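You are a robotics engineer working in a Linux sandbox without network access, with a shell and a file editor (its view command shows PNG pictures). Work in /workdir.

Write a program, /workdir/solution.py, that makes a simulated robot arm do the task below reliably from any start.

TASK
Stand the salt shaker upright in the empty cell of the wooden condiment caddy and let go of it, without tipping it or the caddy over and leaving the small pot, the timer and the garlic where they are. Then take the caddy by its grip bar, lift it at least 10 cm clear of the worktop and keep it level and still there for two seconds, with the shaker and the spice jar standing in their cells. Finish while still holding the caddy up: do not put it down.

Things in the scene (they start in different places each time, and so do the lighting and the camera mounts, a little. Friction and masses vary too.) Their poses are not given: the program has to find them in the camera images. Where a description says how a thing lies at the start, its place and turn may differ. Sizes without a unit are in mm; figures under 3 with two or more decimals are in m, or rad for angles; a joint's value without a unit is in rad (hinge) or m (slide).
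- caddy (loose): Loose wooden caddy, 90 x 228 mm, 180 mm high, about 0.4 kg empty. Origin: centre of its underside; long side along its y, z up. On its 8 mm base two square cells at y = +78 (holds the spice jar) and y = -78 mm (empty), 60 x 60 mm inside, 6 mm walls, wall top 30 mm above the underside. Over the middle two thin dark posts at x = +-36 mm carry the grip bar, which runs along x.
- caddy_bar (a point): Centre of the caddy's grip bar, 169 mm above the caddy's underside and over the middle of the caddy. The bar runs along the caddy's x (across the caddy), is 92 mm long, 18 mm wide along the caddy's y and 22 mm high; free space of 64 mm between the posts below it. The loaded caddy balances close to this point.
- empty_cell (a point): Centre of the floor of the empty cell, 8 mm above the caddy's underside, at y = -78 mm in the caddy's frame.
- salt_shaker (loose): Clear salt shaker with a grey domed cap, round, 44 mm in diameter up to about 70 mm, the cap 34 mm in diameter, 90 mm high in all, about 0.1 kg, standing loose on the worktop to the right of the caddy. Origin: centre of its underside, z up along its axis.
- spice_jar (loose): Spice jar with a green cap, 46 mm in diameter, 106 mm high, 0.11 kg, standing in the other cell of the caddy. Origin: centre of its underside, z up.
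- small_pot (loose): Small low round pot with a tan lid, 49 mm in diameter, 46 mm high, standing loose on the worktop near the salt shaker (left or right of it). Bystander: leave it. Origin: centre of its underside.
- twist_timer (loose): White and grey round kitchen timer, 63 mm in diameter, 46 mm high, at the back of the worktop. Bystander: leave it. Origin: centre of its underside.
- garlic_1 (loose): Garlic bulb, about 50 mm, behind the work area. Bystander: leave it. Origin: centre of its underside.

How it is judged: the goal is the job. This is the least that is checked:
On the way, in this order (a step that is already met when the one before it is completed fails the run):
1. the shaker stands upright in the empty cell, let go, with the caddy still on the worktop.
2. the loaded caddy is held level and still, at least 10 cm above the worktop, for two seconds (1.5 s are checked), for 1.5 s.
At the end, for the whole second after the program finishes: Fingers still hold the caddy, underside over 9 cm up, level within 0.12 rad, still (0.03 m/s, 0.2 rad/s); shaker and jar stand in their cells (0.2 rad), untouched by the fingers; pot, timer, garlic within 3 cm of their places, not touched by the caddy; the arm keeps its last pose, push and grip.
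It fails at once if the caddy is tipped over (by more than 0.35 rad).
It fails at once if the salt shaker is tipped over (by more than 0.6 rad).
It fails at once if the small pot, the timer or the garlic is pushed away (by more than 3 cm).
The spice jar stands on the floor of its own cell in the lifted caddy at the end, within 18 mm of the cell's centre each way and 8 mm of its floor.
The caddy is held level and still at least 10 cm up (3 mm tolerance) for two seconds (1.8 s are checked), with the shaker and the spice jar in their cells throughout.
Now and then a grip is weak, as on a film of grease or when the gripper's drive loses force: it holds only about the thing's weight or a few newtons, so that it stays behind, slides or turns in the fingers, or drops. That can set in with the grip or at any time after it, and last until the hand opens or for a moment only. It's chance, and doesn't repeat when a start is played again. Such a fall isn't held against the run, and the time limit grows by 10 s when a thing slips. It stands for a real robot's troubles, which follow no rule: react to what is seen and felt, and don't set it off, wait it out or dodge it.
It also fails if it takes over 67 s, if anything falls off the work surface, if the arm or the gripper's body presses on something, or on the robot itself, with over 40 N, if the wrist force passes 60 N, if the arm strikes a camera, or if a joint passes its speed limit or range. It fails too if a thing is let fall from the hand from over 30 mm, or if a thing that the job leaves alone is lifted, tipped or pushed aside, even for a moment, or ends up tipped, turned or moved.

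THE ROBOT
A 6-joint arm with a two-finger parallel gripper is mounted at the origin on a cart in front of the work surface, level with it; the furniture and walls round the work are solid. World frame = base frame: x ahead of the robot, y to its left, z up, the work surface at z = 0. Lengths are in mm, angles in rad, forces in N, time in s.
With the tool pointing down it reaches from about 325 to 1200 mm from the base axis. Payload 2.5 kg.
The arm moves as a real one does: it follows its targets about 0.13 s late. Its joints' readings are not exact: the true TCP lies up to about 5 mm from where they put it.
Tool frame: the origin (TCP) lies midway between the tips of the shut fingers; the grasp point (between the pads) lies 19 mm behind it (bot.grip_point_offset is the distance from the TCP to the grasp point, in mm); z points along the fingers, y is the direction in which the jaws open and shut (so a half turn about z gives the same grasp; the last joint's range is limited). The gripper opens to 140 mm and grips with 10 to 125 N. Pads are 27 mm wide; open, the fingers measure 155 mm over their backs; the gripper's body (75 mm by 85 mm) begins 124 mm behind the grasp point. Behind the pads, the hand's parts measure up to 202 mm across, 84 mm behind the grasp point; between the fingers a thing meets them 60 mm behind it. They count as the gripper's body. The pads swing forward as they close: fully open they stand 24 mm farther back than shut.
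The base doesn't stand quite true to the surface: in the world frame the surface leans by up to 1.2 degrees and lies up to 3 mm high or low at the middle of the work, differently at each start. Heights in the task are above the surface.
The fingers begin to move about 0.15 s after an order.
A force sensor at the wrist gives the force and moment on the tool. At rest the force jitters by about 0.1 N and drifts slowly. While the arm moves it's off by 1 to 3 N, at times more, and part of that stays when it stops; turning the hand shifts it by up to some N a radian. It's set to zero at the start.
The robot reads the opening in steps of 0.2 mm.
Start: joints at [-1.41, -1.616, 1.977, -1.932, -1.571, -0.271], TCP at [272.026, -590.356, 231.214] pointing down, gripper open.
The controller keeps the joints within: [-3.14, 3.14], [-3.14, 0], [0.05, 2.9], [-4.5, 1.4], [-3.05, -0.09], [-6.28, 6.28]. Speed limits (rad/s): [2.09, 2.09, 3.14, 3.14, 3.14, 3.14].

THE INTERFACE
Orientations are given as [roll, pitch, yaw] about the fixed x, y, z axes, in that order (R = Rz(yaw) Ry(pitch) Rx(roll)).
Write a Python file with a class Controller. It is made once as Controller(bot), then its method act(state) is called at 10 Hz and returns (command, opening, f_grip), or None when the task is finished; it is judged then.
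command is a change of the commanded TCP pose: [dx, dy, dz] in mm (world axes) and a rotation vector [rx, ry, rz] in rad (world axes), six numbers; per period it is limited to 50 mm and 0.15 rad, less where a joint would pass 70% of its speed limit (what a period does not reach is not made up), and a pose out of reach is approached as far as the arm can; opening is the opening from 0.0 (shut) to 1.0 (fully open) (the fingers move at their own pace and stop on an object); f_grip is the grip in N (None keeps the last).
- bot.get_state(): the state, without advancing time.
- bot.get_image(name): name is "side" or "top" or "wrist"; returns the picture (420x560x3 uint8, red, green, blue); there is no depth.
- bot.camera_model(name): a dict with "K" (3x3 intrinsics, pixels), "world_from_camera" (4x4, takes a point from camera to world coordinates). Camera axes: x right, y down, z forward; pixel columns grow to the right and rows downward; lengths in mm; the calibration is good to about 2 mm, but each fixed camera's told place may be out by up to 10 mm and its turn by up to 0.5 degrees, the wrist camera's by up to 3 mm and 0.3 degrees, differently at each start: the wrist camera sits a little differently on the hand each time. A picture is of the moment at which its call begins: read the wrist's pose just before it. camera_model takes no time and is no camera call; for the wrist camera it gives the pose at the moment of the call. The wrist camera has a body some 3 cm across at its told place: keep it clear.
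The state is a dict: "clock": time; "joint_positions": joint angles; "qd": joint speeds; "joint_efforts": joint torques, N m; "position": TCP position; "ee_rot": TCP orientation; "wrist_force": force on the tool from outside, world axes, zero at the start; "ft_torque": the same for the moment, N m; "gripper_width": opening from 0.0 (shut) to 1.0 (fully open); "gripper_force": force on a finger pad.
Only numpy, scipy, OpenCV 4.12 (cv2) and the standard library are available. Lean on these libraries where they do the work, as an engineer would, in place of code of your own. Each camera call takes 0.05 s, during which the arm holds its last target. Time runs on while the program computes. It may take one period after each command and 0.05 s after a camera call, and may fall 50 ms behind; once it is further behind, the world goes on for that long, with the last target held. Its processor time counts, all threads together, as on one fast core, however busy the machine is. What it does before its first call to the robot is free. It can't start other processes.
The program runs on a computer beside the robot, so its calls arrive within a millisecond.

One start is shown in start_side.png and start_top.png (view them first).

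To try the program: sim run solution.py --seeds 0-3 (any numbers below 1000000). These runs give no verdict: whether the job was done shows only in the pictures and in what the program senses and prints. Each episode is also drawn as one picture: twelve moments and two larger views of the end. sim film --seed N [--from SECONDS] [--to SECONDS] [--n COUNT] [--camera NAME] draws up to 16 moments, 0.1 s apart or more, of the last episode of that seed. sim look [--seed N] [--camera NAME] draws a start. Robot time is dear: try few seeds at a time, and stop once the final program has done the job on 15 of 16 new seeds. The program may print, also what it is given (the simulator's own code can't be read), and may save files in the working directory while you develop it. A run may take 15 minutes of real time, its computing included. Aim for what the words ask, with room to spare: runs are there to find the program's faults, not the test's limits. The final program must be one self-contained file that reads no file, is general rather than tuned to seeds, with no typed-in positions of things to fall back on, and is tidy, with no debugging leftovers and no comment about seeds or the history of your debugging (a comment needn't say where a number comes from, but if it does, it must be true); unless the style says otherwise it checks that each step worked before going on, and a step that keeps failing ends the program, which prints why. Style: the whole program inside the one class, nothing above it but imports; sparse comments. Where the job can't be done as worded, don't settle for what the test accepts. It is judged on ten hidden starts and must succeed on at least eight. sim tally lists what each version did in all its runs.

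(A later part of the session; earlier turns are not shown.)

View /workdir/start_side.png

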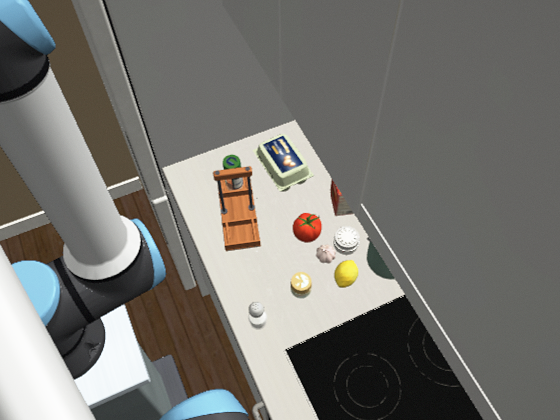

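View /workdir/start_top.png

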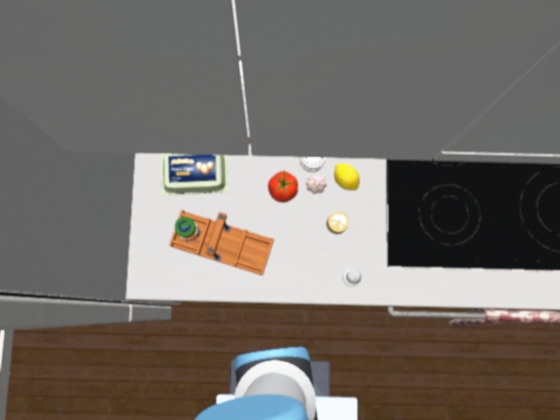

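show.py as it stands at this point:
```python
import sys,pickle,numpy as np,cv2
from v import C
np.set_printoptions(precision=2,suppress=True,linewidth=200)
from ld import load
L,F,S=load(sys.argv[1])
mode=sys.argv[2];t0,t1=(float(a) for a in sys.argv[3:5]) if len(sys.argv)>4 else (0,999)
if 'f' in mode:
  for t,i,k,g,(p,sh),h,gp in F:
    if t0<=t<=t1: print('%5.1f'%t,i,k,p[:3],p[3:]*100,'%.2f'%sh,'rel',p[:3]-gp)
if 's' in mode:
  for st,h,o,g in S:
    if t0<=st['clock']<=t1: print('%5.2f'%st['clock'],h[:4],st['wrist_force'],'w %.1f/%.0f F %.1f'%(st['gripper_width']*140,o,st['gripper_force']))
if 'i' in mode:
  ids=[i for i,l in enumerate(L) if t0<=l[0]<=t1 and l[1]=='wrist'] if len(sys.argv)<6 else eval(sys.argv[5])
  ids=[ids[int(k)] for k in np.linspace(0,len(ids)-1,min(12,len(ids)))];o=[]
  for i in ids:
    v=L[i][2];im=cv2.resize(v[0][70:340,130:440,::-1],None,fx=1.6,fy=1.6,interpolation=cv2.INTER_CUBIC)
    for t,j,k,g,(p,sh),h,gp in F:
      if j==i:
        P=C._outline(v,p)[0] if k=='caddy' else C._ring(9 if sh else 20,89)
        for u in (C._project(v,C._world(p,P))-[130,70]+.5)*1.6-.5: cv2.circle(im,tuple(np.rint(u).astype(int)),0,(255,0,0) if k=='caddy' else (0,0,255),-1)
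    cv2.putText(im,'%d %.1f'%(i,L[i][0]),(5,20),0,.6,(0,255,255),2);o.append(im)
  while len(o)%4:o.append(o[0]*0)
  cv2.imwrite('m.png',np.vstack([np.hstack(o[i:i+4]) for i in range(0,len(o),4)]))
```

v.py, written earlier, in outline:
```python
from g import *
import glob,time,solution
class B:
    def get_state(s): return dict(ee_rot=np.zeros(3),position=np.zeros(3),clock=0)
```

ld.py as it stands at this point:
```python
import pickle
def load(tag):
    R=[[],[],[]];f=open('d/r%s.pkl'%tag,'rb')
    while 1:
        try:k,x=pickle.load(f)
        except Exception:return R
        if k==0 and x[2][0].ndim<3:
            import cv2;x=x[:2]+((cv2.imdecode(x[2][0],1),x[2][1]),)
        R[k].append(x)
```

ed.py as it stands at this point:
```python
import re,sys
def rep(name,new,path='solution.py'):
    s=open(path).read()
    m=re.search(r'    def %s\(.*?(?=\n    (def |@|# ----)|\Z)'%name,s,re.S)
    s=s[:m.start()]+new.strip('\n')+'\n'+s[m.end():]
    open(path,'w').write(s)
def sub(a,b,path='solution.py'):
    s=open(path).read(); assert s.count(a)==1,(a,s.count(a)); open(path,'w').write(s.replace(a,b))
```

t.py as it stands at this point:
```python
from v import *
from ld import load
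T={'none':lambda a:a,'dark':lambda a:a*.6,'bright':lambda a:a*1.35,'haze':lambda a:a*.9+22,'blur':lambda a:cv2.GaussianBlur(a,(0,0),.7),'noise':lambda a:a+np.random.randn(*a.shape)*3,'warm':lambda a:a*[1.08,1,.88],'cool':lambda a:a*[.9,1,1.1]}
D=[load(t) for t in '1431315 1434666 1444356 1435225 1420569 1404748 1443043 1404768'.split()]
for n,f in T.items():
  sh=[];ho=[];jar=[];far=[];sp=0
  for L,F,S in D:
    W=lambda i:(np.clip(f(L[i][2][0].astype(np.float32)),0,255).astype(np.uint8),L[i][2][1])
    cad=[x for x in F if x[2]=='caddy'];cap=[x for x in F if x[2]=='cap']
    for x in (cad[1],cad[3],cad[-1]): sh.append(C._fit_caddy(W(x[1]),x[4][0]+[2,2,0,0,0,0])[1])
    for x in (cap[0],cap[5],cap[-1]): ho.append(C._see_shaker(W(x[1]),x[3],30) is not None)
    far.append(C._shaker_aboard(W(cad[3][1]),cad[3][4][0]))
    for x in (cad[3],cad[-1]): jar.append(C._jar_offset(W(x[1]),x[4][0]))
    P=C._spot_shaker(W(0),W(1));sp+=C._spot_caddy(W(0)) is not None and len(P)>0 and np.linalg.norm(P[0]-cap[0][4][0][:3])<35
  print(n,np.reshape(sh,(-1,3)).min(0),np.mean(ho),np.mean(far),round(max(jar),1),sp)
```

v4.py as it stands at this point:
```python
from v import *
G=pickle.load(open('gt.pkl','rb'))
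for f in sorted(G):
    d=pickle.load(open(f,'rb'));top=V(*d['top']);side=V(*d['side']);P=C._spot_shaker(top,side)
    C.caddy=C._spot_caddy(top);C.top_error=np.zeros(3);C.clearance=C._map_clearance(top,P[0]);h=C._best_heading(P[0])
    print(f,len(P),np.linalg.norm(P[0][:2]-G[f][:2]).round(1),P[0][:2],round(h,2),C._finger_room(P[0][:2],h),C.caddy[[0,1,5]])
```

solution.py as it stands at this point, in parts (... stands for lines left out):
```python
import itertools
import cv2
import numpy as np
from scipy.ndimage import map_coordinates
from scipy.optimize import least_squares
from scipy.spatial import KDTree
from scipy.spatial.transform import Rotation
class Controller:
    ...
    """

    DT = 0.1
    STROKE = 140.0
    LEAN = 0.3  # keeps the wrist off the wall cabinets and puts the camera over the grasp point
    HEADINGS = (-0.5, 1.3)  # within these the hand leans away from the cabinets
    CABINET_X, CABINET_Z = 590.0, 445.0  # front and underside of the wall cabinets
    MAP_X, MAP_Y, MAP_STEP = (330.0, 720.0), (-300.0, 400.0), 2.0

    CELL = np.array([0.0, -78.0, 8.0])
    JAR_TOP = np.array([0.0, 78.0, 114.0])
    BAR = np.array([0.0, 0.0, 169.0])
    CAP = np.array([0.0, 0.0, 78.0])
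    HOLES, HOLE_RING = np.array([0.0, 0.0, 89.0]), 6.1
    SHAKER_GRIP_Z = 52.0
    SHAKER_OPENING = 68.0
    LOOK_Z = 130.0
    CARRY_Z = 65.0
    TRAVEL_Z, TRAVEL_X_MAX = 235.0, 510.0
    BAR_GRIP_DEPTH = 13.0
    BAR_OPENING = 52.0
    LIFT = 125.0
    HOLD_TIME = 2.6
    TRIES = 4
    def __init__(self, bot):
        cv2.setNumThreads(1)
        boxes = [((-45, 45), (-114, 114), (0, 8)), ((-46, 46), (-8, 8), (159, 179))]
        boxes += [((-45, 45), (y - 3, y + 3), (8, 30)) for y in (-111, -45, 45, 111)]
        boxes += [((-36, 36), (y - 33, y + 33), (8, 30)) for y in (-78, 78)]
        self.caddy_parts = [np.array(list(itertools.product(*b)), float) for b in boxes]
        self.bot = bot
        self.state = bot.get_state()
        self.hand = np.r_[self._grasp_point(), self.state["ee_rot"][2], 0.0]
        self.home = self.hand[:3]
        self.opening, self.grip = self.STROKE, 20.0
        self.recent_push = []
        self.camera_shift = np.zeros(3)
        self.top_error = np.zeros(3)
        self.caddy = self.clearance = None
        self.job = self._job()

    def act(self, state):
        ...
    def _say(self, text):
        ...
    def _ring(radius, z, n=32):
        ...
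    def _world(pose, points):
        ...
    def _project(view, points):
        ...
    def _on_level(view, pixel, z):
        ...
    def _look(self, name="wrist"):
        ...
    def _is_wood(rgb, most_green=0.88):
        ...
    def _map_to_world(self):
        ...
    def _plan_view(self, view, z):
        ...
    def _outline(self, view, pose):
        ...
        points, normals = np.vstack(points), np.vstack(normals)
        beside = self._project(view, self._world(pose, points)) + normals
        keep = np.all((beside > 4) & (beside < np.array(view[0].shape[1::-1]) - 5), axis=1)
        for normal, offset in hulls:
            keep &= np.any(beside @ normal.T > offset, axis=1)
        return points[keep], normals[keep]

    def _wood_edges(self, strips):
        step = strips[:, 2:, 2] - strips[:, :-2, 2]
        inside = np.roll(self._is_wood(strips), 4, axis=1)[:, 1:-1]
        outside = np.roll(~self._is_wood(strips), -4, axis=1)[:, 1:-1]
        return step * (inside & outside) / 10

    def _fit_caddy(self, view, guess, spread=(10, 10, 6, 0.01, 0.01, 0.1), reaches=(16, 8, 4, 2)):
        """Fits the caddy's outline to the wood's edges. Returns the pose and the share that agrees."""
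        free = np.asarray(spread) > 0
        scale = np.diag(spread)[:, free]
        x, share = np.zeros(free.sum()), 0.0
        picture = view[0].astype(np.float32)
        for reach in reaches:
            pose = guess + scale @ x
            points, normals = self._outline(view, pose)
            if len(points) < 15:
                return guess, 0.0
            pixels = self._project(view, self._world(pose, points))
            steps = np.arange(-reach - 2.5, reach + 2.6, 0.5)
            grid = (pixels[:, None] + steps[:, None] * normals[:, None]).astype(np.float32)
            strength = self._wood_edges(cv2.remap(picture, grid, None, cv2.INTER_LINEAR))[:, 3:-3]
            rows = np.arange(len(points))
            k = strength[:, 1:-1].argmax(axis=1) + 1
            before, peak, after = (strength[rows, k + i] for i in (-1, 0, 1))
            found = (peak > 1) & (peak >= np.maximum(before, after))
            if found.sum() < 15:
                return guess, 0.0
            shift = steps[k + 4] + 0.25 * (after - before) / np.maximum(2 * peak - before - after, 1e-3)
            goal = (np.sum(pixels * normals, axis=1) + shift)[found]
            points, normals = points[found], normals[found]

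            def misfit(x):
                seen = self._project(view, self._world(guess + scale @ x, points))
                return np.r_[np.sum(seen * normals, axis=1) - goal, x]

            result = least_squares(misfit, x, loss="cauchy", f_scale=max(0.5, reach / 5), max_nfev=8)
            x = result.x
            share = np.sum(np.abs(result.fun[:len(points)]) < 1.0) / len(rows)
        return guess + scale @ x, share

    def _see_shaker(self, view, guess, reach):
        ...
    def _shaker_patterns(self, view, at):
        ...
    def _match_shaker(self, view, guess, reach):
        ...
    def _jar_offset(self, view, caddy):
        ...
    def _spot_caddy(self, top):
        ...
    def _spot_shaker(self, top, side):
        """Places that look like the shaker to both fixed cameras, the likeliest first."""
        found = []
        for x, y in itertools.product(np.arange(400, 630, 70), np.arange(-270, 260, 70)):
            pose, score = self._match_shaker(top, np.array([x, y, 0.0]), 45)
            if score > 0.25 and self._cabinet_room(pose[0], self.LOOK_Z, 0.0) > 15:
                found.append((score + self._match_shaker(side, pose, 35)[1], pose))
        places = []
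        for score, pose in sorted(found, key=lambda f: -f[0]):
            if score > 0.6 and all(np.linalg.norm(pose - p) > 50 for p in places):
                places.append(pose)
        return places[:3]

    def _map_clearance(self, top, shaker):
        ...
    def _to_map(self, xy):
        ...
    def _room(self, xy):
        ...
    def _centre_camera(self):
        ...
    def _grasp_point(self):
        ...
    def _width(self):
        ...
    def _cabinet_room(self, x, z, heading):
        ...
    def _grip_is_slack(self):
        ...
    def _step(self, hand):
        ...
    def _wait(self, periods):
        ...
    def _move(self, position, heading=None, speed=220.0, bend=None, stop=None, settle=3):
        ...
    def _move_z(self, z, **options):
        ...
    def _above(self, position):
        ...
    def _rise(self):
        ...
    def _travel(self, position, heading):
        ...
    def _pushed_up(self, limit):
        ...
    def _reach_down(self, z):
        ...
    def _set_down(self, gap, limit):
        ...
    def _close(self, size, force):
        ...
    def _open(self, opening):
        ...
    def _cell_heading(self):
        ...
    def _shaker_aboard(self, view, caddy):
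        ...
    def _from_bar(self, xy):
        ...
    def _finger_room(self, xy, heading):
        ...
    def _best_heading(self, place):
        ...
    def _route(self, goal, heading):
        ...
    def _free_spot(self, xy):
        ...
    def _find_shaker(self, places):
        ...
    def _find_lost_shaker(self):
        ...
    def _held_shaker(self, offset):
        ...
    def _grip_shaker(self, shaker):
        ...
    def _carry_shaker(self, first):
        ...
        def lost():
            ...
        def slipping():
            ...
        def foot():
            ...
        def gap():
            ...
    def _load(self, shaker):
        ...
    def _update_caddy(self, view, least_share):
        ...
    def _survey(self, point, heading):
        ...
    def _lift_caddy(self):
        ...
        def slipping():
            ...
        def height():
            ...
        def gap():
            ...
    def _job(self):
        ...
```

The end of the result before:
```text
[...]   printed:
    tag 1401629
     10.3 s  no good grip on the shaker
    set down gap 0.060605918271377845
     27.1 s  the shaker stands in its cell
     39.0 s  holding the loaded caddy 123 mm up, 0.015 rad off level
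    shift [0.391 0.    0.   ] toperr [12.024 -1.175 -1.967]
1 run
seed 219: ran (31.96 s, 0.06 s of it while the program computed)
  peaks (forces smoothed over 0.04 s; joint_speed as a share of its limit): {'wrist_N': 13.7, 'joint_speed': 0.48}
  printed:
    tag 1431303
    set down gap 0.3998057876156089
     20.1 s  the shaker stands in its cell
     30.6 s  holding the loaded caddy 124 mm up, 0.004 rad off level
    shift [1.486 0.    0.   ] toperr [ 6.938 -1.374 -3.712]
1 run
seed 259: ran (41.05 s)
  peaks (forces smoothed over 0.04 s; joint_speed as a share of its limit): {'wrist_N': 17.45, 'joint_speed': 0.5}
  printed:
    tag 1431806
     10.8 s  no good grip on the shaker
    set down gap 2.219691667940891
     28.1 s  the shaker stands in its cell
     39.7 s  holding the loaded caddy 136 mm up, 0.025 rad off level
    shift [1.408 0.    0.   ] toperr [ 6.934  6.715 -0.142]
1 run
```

```bash
cd /workdir; python3 show.py 1401629 fs 9.2 10.5| cut -c1-100; python3 show.py 1431806 fs 9.7 11| cut -c1-100; python3 show.py 1431806 fi 30 37.5 | cut -c1-110; python3 show.py 1431303 s 14 21 | awk 'NR%3==0'
```

View /workdir/m.png

```text
 9.20 [ 586.34 -102.24   47.97   -0.1 ] [-0.2   0.53  0.23] w 68.0/63 F 0.0
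 9.30 [ 586.34 -102.24   47.97   -0.1 ] [-0.36  0.45  0.21] w 63.2/58 F 0.0
 9.40 [ 586.34 -102.24   47.97   -0.1 ] [-0.22  0.34  0.35] w 58.3/53 F 0.0
 9.50 [ 586.34 -102.24   47.97   -0.1 ] [-0.19  0.42  0.16] w 53.3/48 F 0.0
 9.60 [ 586.34 -102.24   47.97   -0.1 ] [-0.31  0.35  0.21] w 48.3/43 F 0.0
 9.70 [ 586.34 -102.24   47.97   -0.1 ] [-0.29  0.39  0.17] w 43.3/38 F 0.0
 9.80 [ 586.34 -102.24   47.97   -0.1 ] [-0.63  0.6   2.7 ] w 39.4/33 F 14.6
 9.90 [ 586.34 -102.24   47.97   -0.1 ] [-0.61  0.38  2.4 ] w 39.4/0 F 15.6
10.00 [ 586.34 -102.24   47.97   -0.1 ] [-1.09  0.43  3.84] w 39.4/0 F 15.4
10.10 [ 586.34 -102.24   47.97   -0.1 ] [-0.39  0.2   2.06] w 40.5/0 F 4.6
10.20 [ 586.34 -102.24   47.97   -0.1 ] [-0.43  0.38  1.82] w 40.5/0 F 4.2
10.30 [ 586.34 -102.24   47.97   -0.1 ] [-0.34  0.28  1.79] w 40.5/0 F 4.2
10.40 [ 586.34 -102.24   47.97   -0.1 ] [-0.06  0.28  1.93] w 40.5/48 F 4.2
10.50 [ 586.34 -102.24   47.97   -0.1 ] [-0.11  0.44  0.62] w 47.8/56 F 0.0
 9.75 [ 417.22 -281.3    51.85    1.3 ] [1.31 0.51 0.16] w 63.2/58 F 0.0
 9.85 [ 417.22 -281.3    51.85    1.3 ] [1.37 0.46 0.14] w 58.3/53 F 0.0
 9.95 [ 417.22 -281.3    51.85    1.3 ] [1.43 0.15 0.17] w 53.3/48 F 0.0
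10.05 [ 417.22 -281.3    51.85    1.3 ] [1.36 0.23 0.28] w 48.3/43 F 0.0
10.15 [ 417.22 -281.3    51.85    1.3 ] [ 2.34 -0.18 -0.5 ] w 43.3/38 F 0.5
10.25 [ 417.22 -281.3    51.85    1.3 ] [0.79 0.29 2.33] w 40.7/33 F 14.6
10.35 [ 417.22 -281.3    51.85    1.3 ] [0.58 0.24 3.  ] w 40.7/0 F 15.7
10.45 [ 417.22 -281.3    51.85    1.3 ] [1.52 0.49 1.33] w 40.2/0 F 12.3
10.55 [ 417.22 -281.3    51.85    1.3 ] [1.59 0.23 0.51] w 41.0/0 F 4.4
10.65 [ 417.22 -281.3    51.85    1.3 ] [1.58 0.46 0.3 ] w 41.0/0 F 4.1
10.75 [ 417.22 -281.3    51.85    1.3 ] [1.49 0.3  0.36] w 41.0/0 F 4.1
10.85 [ 417.22 -281.3    51.85    1.3 ] [1.36 0.51 0.57] w 41.0/49 F 4.1
10.95 [ 417.22 -281.3    51.85    1.3 ] [1.31 0.45 0.24] w 48.3/57 F 0.0
 31.1 74 caddy [427.62 232.43   1.54] [ 0.34  0.95 -0.34] 0.76 rel [  -1.2    -2.57 -233.48]
 31.1 74 cap [431.26 152.68  10.91] [0. 0. 0.] 1.00 rel [   2.44  -82.32 -224.11]
 34.8 75 caddy [427.59 232.28   3.01] [ 0.58  1.16 -0.41] 0.45 rel [  -1.86    0.39 -154.79]
 34.9 76 caddy [427.45 232.24   3.09] [ 0.55  1.11 -0.49] 0.45 rel [  -1.8     0.38 -154.77]
 35.0 77 caddy [426.51 231.73   4.58] [ 0.34  1.32 -0.39] 0.45 rel [  -2.16   -0.03 -154.67]
 35.2 78 caddy [426.45 231.72   9.88] [ 0.34  1.37 -0.31] 0.45 rel [  -2.23   -0.01 -154.67]
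 35.4 79 caddy [426.57 231.7   18.39] [ 0.31  1.33 -0.4 ] 0.45 rel [  -2.16   -0.06 -154.7 ]
 35.5 80 caddy [426.54 231.73  29.58] [ 0.33  1.37 -0.3 ] 0.45 rel [  -2.23   -0.02 -154.71]
 35.6 81 caddy [426.68 231.74  42.88] [ 0.32  1.32 -0.42] 0.45 rel [  -2.13   -0.05 -154.66]
 35.8 82 caddy [426.64 231.72  57.37] [ 0.31  1.38 -0.29] 0.45 rel [  -2.24   -0.08 -154.73]
 36.0 83 caddy [426.77 231.74  72.31] [ 0.31  1.31 -0.4 ] 0.45 rel [  -2.13   -0.05 -154.74]
 36.1 84 caddy [426.8  231.49  86.03] [ 0.19  1.37 -0.32] 0.45 rel [  -2.12   -0.31 -155.52]
 36.2 85 caddy [425.75 236.1  113.63] [ 2.34  0.57 -0.25] 0.40 rel [  -3.19    4.3  -141.16]
 36.4 86 caddy [425.74 236.19 125.11] [ 2.4   0.56 -0.27] 0.40 rel [  -3.19    4.38 -140.86]
 36.5 87 caddy [425.77 236.24 133.73] [ 2.42  0.52 -0.31] 0.39 rel [  -3.14    4.45 -140.68]
 36.7 88 caddy [425.78 236.35 139.29] [ 2.48  0.49 -0.31] 0.39 rel [  -3.14    4.56 -140.38]
 37.1 89 caddy [425.67 236.25 141.21] [ 2.43  0.53 -0.33] 0.39 rel [  -3.17    4.47 -140.65]
 37.1 89 cap [430.91 151.3  132.96] [0. 0. 0.] 1.00 rel [   2.07  -80.49 -148.9 ]
 37.3 90 caddy [425.67 236.3  141.32] [ 2.46  0.52 -0.32] 0.39 rel [  -3.16    4.51 -140.55]
 37.3 90 cap [430.94 151.41 133.32] [0. 0. 0.] 1.00 rel [   2.11  -80.38 -148.55]
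 37.5 91 caddy [425.68 236.14 140.92] [ 2.36  0.55 -0.35] 0.39 rel [  -3.15    4.35 -140.97]
 37.5 91 cap [430.9  151.18 132.58] [0. 0. 0.] 1.00 rel [   2.06  -80.61 -149.3 ]
14.31 [553.61 103.43 113.63   1.15] [ 0.64 -0.23 -0.75] w 40.0/0 F 15.6
14.71 [553.61 103.43 101.63   1.15] [ 0.15 -0.96 -0.09] w 40.0/0 F 15.6
15.16 [553.61 103.43  85.     1.15] [ 0.75 -0.66 -0.51] w 40.0/0 F 15.6
15.61 [553.61 103.43  78.4    1.15] [ 0.97 -0.82 -0.79] w 40.0/0 F 15.6
16.06 [553.61 103.43  71.8    1.15] [ 1.18 -0.03 -0.29] w 40.0/0 F 15.6
16.51 [553.61 103.43  65.52   1.15] [ 0.96 -0.53 -1.18] w 40.0/0 F 15.6
16.96 [553.61 103.43  62.     1.15] [ 0.44 -0.61 -0.99] w 40.0/0 F 15.6
17.41 [553.61 103.43  59.6    1.15] [ 0.64 -0.33 -0.64] w 40.0/0 F 15.6
17.86 [553.61 103.43  57.2    1.15] [ 0.8  -0.3  -1.03] w 40.0/0 F 15.6
18.31 [553.61 103.43  56.35   1.15] [-2.84  0.48 11.52] w 40.0/0 F 17.2
18.61 [553.61 103.43  56.35   1.15] [ 0.49 -0.39  0.13] w 55.4/64 F 0.0
18.91 [553.61 103.43  56.35   1.15] [ 0.49 -0.31  0.1 ] w 68.0/68 F 0.0
19.21 [553.61 103.43  67.7    1.15] [ 0.97 -0.54 -0.27] w 68.0/68 F 0.0
19.51 [553.61 103.43 109.94   1.15] [ 1.11 -0.24  1.23] w 68.0/68 F 0.0
19.81 [553.61 103.43 133.86   1.15] [ 1.25 -0.65  1.02] w 68.0/68 F 0.0
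20.11 [553.61 103.43 133.86   1.15] [ 0.3  -0.42 -0.03] w 68.0/68 F 0.0
20.46 [536.66 103.43 173.18   1.15] [ 0.58  0.55 -1.86] w 68.0/68 F 0.0
20.76 [512.16 103.43 229.99   1.15] [-1.12 -0.42  1.54] w 68.0/68 F 0.0
```

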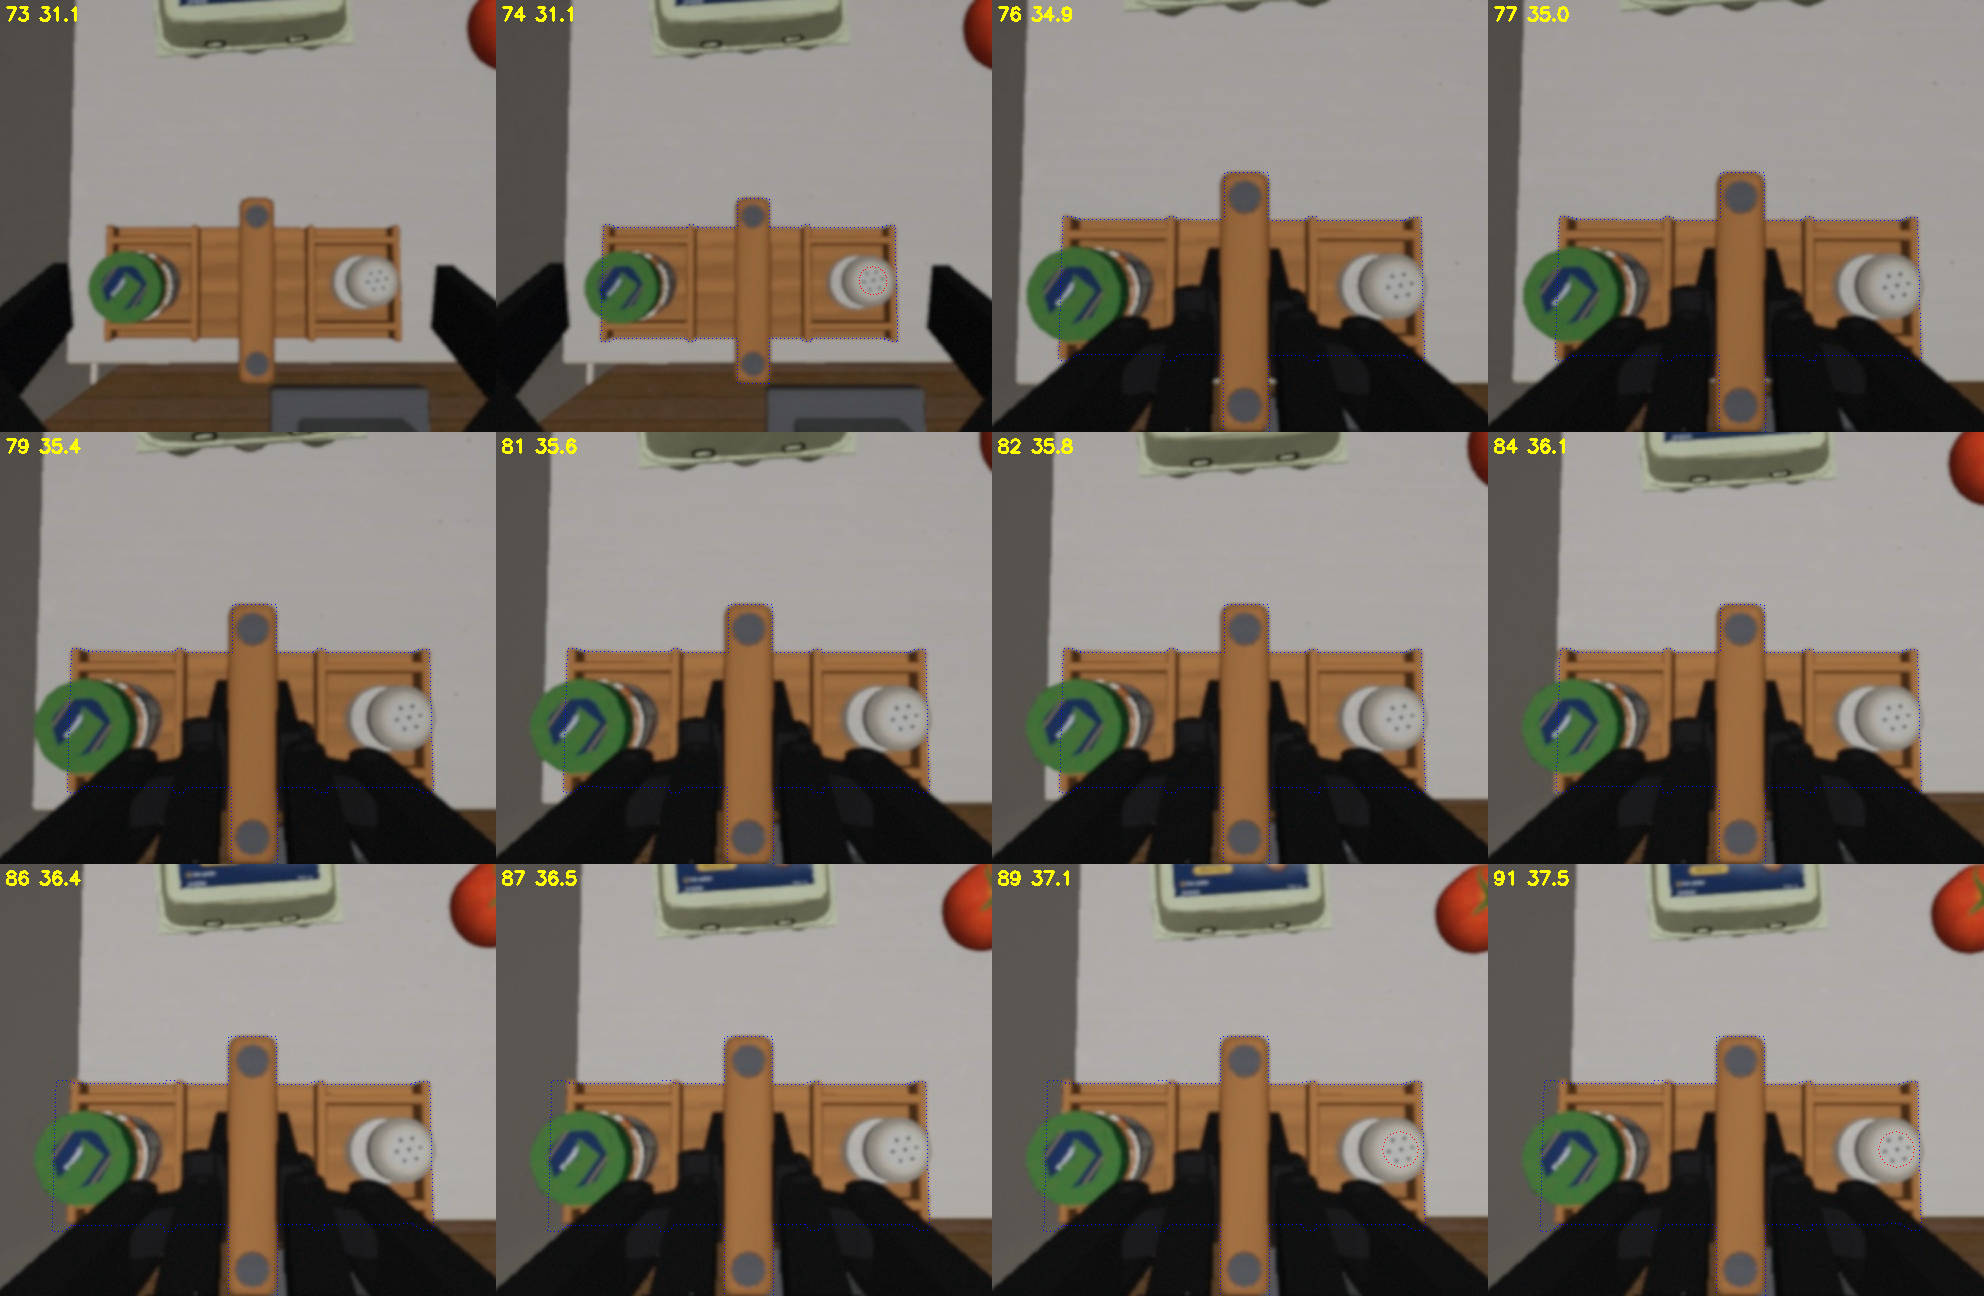

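```bash
cd /workdir; cat > t4.py <<'E'
from v import *
from ld import load
for t in '1431806 1431315 1434666 1444356 1435225 1420569 1404748 1443043 1404768 1440005 1434733 1441364 1401629 1431303'.split():
    L,F,S=load(t);cad=[x for x in F if x[2]=='caddy'];h=[x for x in cad if -175<(x[4][0][2]-x[6][2])<-138 and x[5][2]>145]
    sv=[x for x in cad if x[5][2]==235][-1];p=C._fit_caddy(L[sv[1]][2],sv[4][0]+[2,2,2,0,0,0])
    off=h[0][4][0]-np.r_[h[0][6],0,0,0];R=[];sh=[]
    for x in h:
        g=np.r_[x[6],0,0,0];q,s=C._fit_caddy(L[x[1]][2],g+off,(5,5,10,.02,.02,.05),(8,4,2));off=q-g;R.append(off);sh.append(s)
    R=np.array(R);print(t,'survey z',p[0][2].round(1),round(p[1],2),'grip z',(R[0,2]+h[0][6][2]).round(1),'dz',(R[:,2]-R[0,2]).min().round(1),(R[:,2]-R[0,2]).max().round(1),'tilt',np.abs(R[:,3:5]-R[0,3:5]).max().round(3),round(min(sh),2))
E
python3 t4.py; cat > e14.py <<'E'
from ed import *
rep('_wood_edges','''
    def _wood_edges(self, strips):
        """Edge strength from wood out to anything greyer, except the black fingers."""
        warmth = strips[..., 0] - strips[..., 2]
        inside, outside = (np.roll(strips, n, axis=1)[:, 1:-1] for n in (4, -4))
        valid = self._is_wood(inside) & ~self._is_wood(outside) & (outside.min(axis=2) > 0.45 * inside[..., 0])
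        return (warmth[:, :-2] - warmth[:, 2:]) * valid / 6
''')
sub("((-46, 46), (-8, 8), (159, 179))","((-46, 46), (-9, 9), (160, 177))")
sub("(-300.0, 400.0)","(-380.0, 400.0)")
sub("np.arange(-270, 260, 70)","np.arange(-340, 260, 70)")
E
cp solution.py bak.py; python3 e14.py; echo; python3 t4.py; python3 t.py; python3 v4.py | cut -c1-22 | paste - - - - -
```

```text
1431806 survey z 2.4 0.76 grip z 3.2 dz -0.9 16.7 tilt 0.023 0.37
1431315 survey z -2.3 0.8 grip z -1.9 dz -0.0 0.3 tilt 0.009 0.4
1434666 survey z -2.9 0.84 grip z -3.2 dz -0.2 0.5 tilt 0.01 0.48
1444356 survey z -2.5 0.83 grip z -1.9 dz -0.3 0.6 tilt 0.01 0.45
1435225 survey z -3.4 0.79 grip z -2.8 dz 0.0 0.8 tilt 0.011 0.41
1420569 survey z 0.3 0.82 grip z 0.2 dz -0.3 0.0 tilt 0.005 0.49
1404748 survey z -0.9 0.83 grip z -1.1 dz -0.2 0.2 tilt 0.017 0.46
1443043 survey z 0.0 0.83 grip z -0.1 dz -0.1 0.7 tilt 0.01 0.44
1404768 survey z 1.8 0.83 grip z 2.1 dz -0.1 0.1 tilt 0.009 0.48
1440005 survey z -4.2 0.83 grip z -2.7 dz -0.1 0.1 tilt 0.008 0.48
1434733 survey z -2.8 0.83 grip z -1.5 dz -0.2 0.4 tilt 0.01 0.47
1441364 survey z 1.8 0.83 grip z 2.7 dz -0.2 0.0 tilt 0.006 0.49
1401629 survey z -1.1 0.82 grip z -1.3 dz 0.0 0.7 tilt 0.013 0.44
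1431303 survey z -2.8 0.82 grip z -2.0 dz -0.2 0.1 tilt 0.005 0.46

1431806 survey z 2.4 0.71 grip z 2.4 dz 0.0 1.0 tilt 0.004 0.4
1431315 survey z -4.9 0.66 grip z -3.4 dz -0.0 2.1 tilt 0.007 0.39
1434666 survey z -4.5 0.66 grip z -3.8 dz -0.6 0.3 tilt 0.003 0.42
1444356 survey z -4.4 0.76 grip z -2.9 dz -0.2 1.3 tilt 0.01 0.46
1435225 survey z -5.1 0.74 grip z -3.5 dz -0.3 1.2 tilt 0.004 0.39
1420569 survey z -1.1 0.77 grip z -1.2 dz -0.3 1.2 tilt 0.006 0.46
1404748 survey z -3.8 0.76 grip z -1.0 dz -1.4 0.1 tilt 0.01 0.45
1443043 survey z -4.1 0.74 grip z -0.6 dz -0.7 1.1 tilt 0.006 0.42
1404768 survey z 0.9 0.8 grip z 2.0 dz -0.3 0.0 tilt 0.009 0.46
1440005 survey z -6.5 0.81 grip z -3.2 dz -0.0 0.2 tilt 0.007 0.49
1434733 survey z -4.2 0.81 grip z -1.3 dz -0.4 0.0 tilt 0.009 0.47
1441364 survey z 0.5 0.81 grip z 2.8 dz -0.3 0.0 tilt 0.004 0.49
1401629 survey z -5.3 0.78 grip z -1.3 dz -1.7 0.2 tilt 0.008 0.43
1431303 survey z -4.6 0.77 grip z -1.9 dz -0.1 0.6 tilt 0.011 0.43
none [0.633 0.643 0.409] 1.0 1.0 4.3 8
dark [0.618 0.578 0.398] 1.0 1.0 4.5 8
bright [0.635 0.661 0.408] 1.0 1.0 4.4 8
haze [0.631 0.661 0.415] 1.0 1.0 4.5 8
blur [0.677 0.748 0.44 ] 1.0 0.875 4.6 8
noise [0.611 0.676 0.384] 1.0 1.0 12.5 8
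warm [0.629 0.694 0.386] 1.0 1.0 4.6 8
cool [0.624 0.712 0.422] 1.0 1.0 4.7 6
d/p0.pkl 2 1.8 [ 413.2	d/p1.pkl 2 2.3 [ 473.8	d/p1403079.pkl 2 1.1 [	d/p1404748.pkl 1 0.8 [	d/p1404768.pkl 1 0.3 [
d/p1405818.pkl 1 1.1 [	d/p1412107.pkl 1 1.8 [	d/p1420569.pkl 1 0.8 [	d/p1425694.pkl 2 1.5 [	d/p1426649.pkl 1 1.4 [
d/p1429484.pkl 2 1.7 [	d/p1431315.pkl 2 0.3 [	d/p1434666.pkl 3 0.9 [	d/p1435225.pkl 1 1.0 [	d/p1437944.pkl 2 0.6 [
d/p1443043.pkl 3 1.3 [	d/p1443984.pkl 2 1.2 [	d/p1444356.pkl 1 0.6 [	d/p1444892.pkl 2 1.7 [	d/p1451990.pkl 2 2.2 [
```

```bash
cd /workdir; cat > e15.py <<'E'
from ed import *
rep('_wood_edges','''
    def _wood_edges(self, strips):
        """Edge strength out of wood: a rise in blue or, against a dim wall, a loss of colour."""
        blue, warmth = strips[..., 2], strips[..., 0] - strips[..., 2]
        inside, outside = (np.roll(strips, n, axis=1)[:, 1:-1] for n in (4, -4))
        not_finger = outside.min(axis=2) > 0.45 * inside[..., 0]
        strength = np.maximum((blue[:, 2:] - blue[:, :-2]) / 10, (warmth[:, :-2] - warmth[:, 2:]) / 14 * not_finger)
        return strength * (self._is_wood(inside) & ~self._is_wood(outside))
''')
E
python3 e15.py; python3 t4.py; python3 t.py
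```

```text
1431806 survey z 2.4 0.81 grip z 2.9 dz -0.0 0.8 tilt 0.003 0.47
1431315 survey z -2.2 0.86 grip z -2.2 dz -0.1 0.5 tilt 0.009 0.46
1434666 survey z -2.9 0.89 grip z -2.4 dz -0.7 0.0 tilt 0.003 0.54
1444356 survey z -2.4 0.88 grip z -1.2 dz -0.1 0.2 tilt 0.009 0.53
1435225 survey z -3.7 0.85 grip z -2.9 dz 0.0 0.6 tilt 0.003 0.46
1420569 survey z 0.4 0.88 grip z 0.6 dz -0.2 0.2 tilt 0.005 0.55
1404748 survey z -0.8 0.89 grip z -0.5 dz -0.8 0.0 tilt 0.008 0.5
1443043 survey z 0.2 0.88 grip z 0.4 dz -0.2 0.1 tilt 0.005 0.48
1404768 survey z 2.0 0.89 grip z 2.7 dz -0.2 0.0 tilt 0.009 0.55
1440005 survey z -4.0 0.88 grip z -3.0 dz -0.1 0.2 tilt 0.009 0.52
1434733 survey z -2.9 0.88 grip z -1.1 dz -0.4 0.0 tilt 0.009 0.54
1441364 survey z 2.0 0.89 grip z 3.1 dz -0.2 0.0 tilt 0.004 0.54
1401629 survey z -0.9 0.88 grip z -0.7 dz -0.4 0.2 tilt 0.005 0.5
1431303 survey z -3.0 0.87 grip z -1.4 dz 0.0 0.3 tilt 0.005 0.51
none [0.74  0.852 0.463] 1.0 1.0 4.3 8
dark [0.717 0.852 0.444] 1.0 1.0 4.5 8
bright [0.74  0.852 0.46 ] 1.0 1.0 4.4 8
haze [0.686 0.831 0.46 ] 1.0 1.0 4.5 8
blur [0.736 0.84  0.46 ] 1.0 0.875 4.6 8
noise [0.713 0.848 0.463] 1.0 1.0 12.6 8
warm [0.746 0.852 0.458] 1.0 1.0 4.6 8
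cool [0.64  0.797 0.436] 1.0 1.0 4.7 6
```

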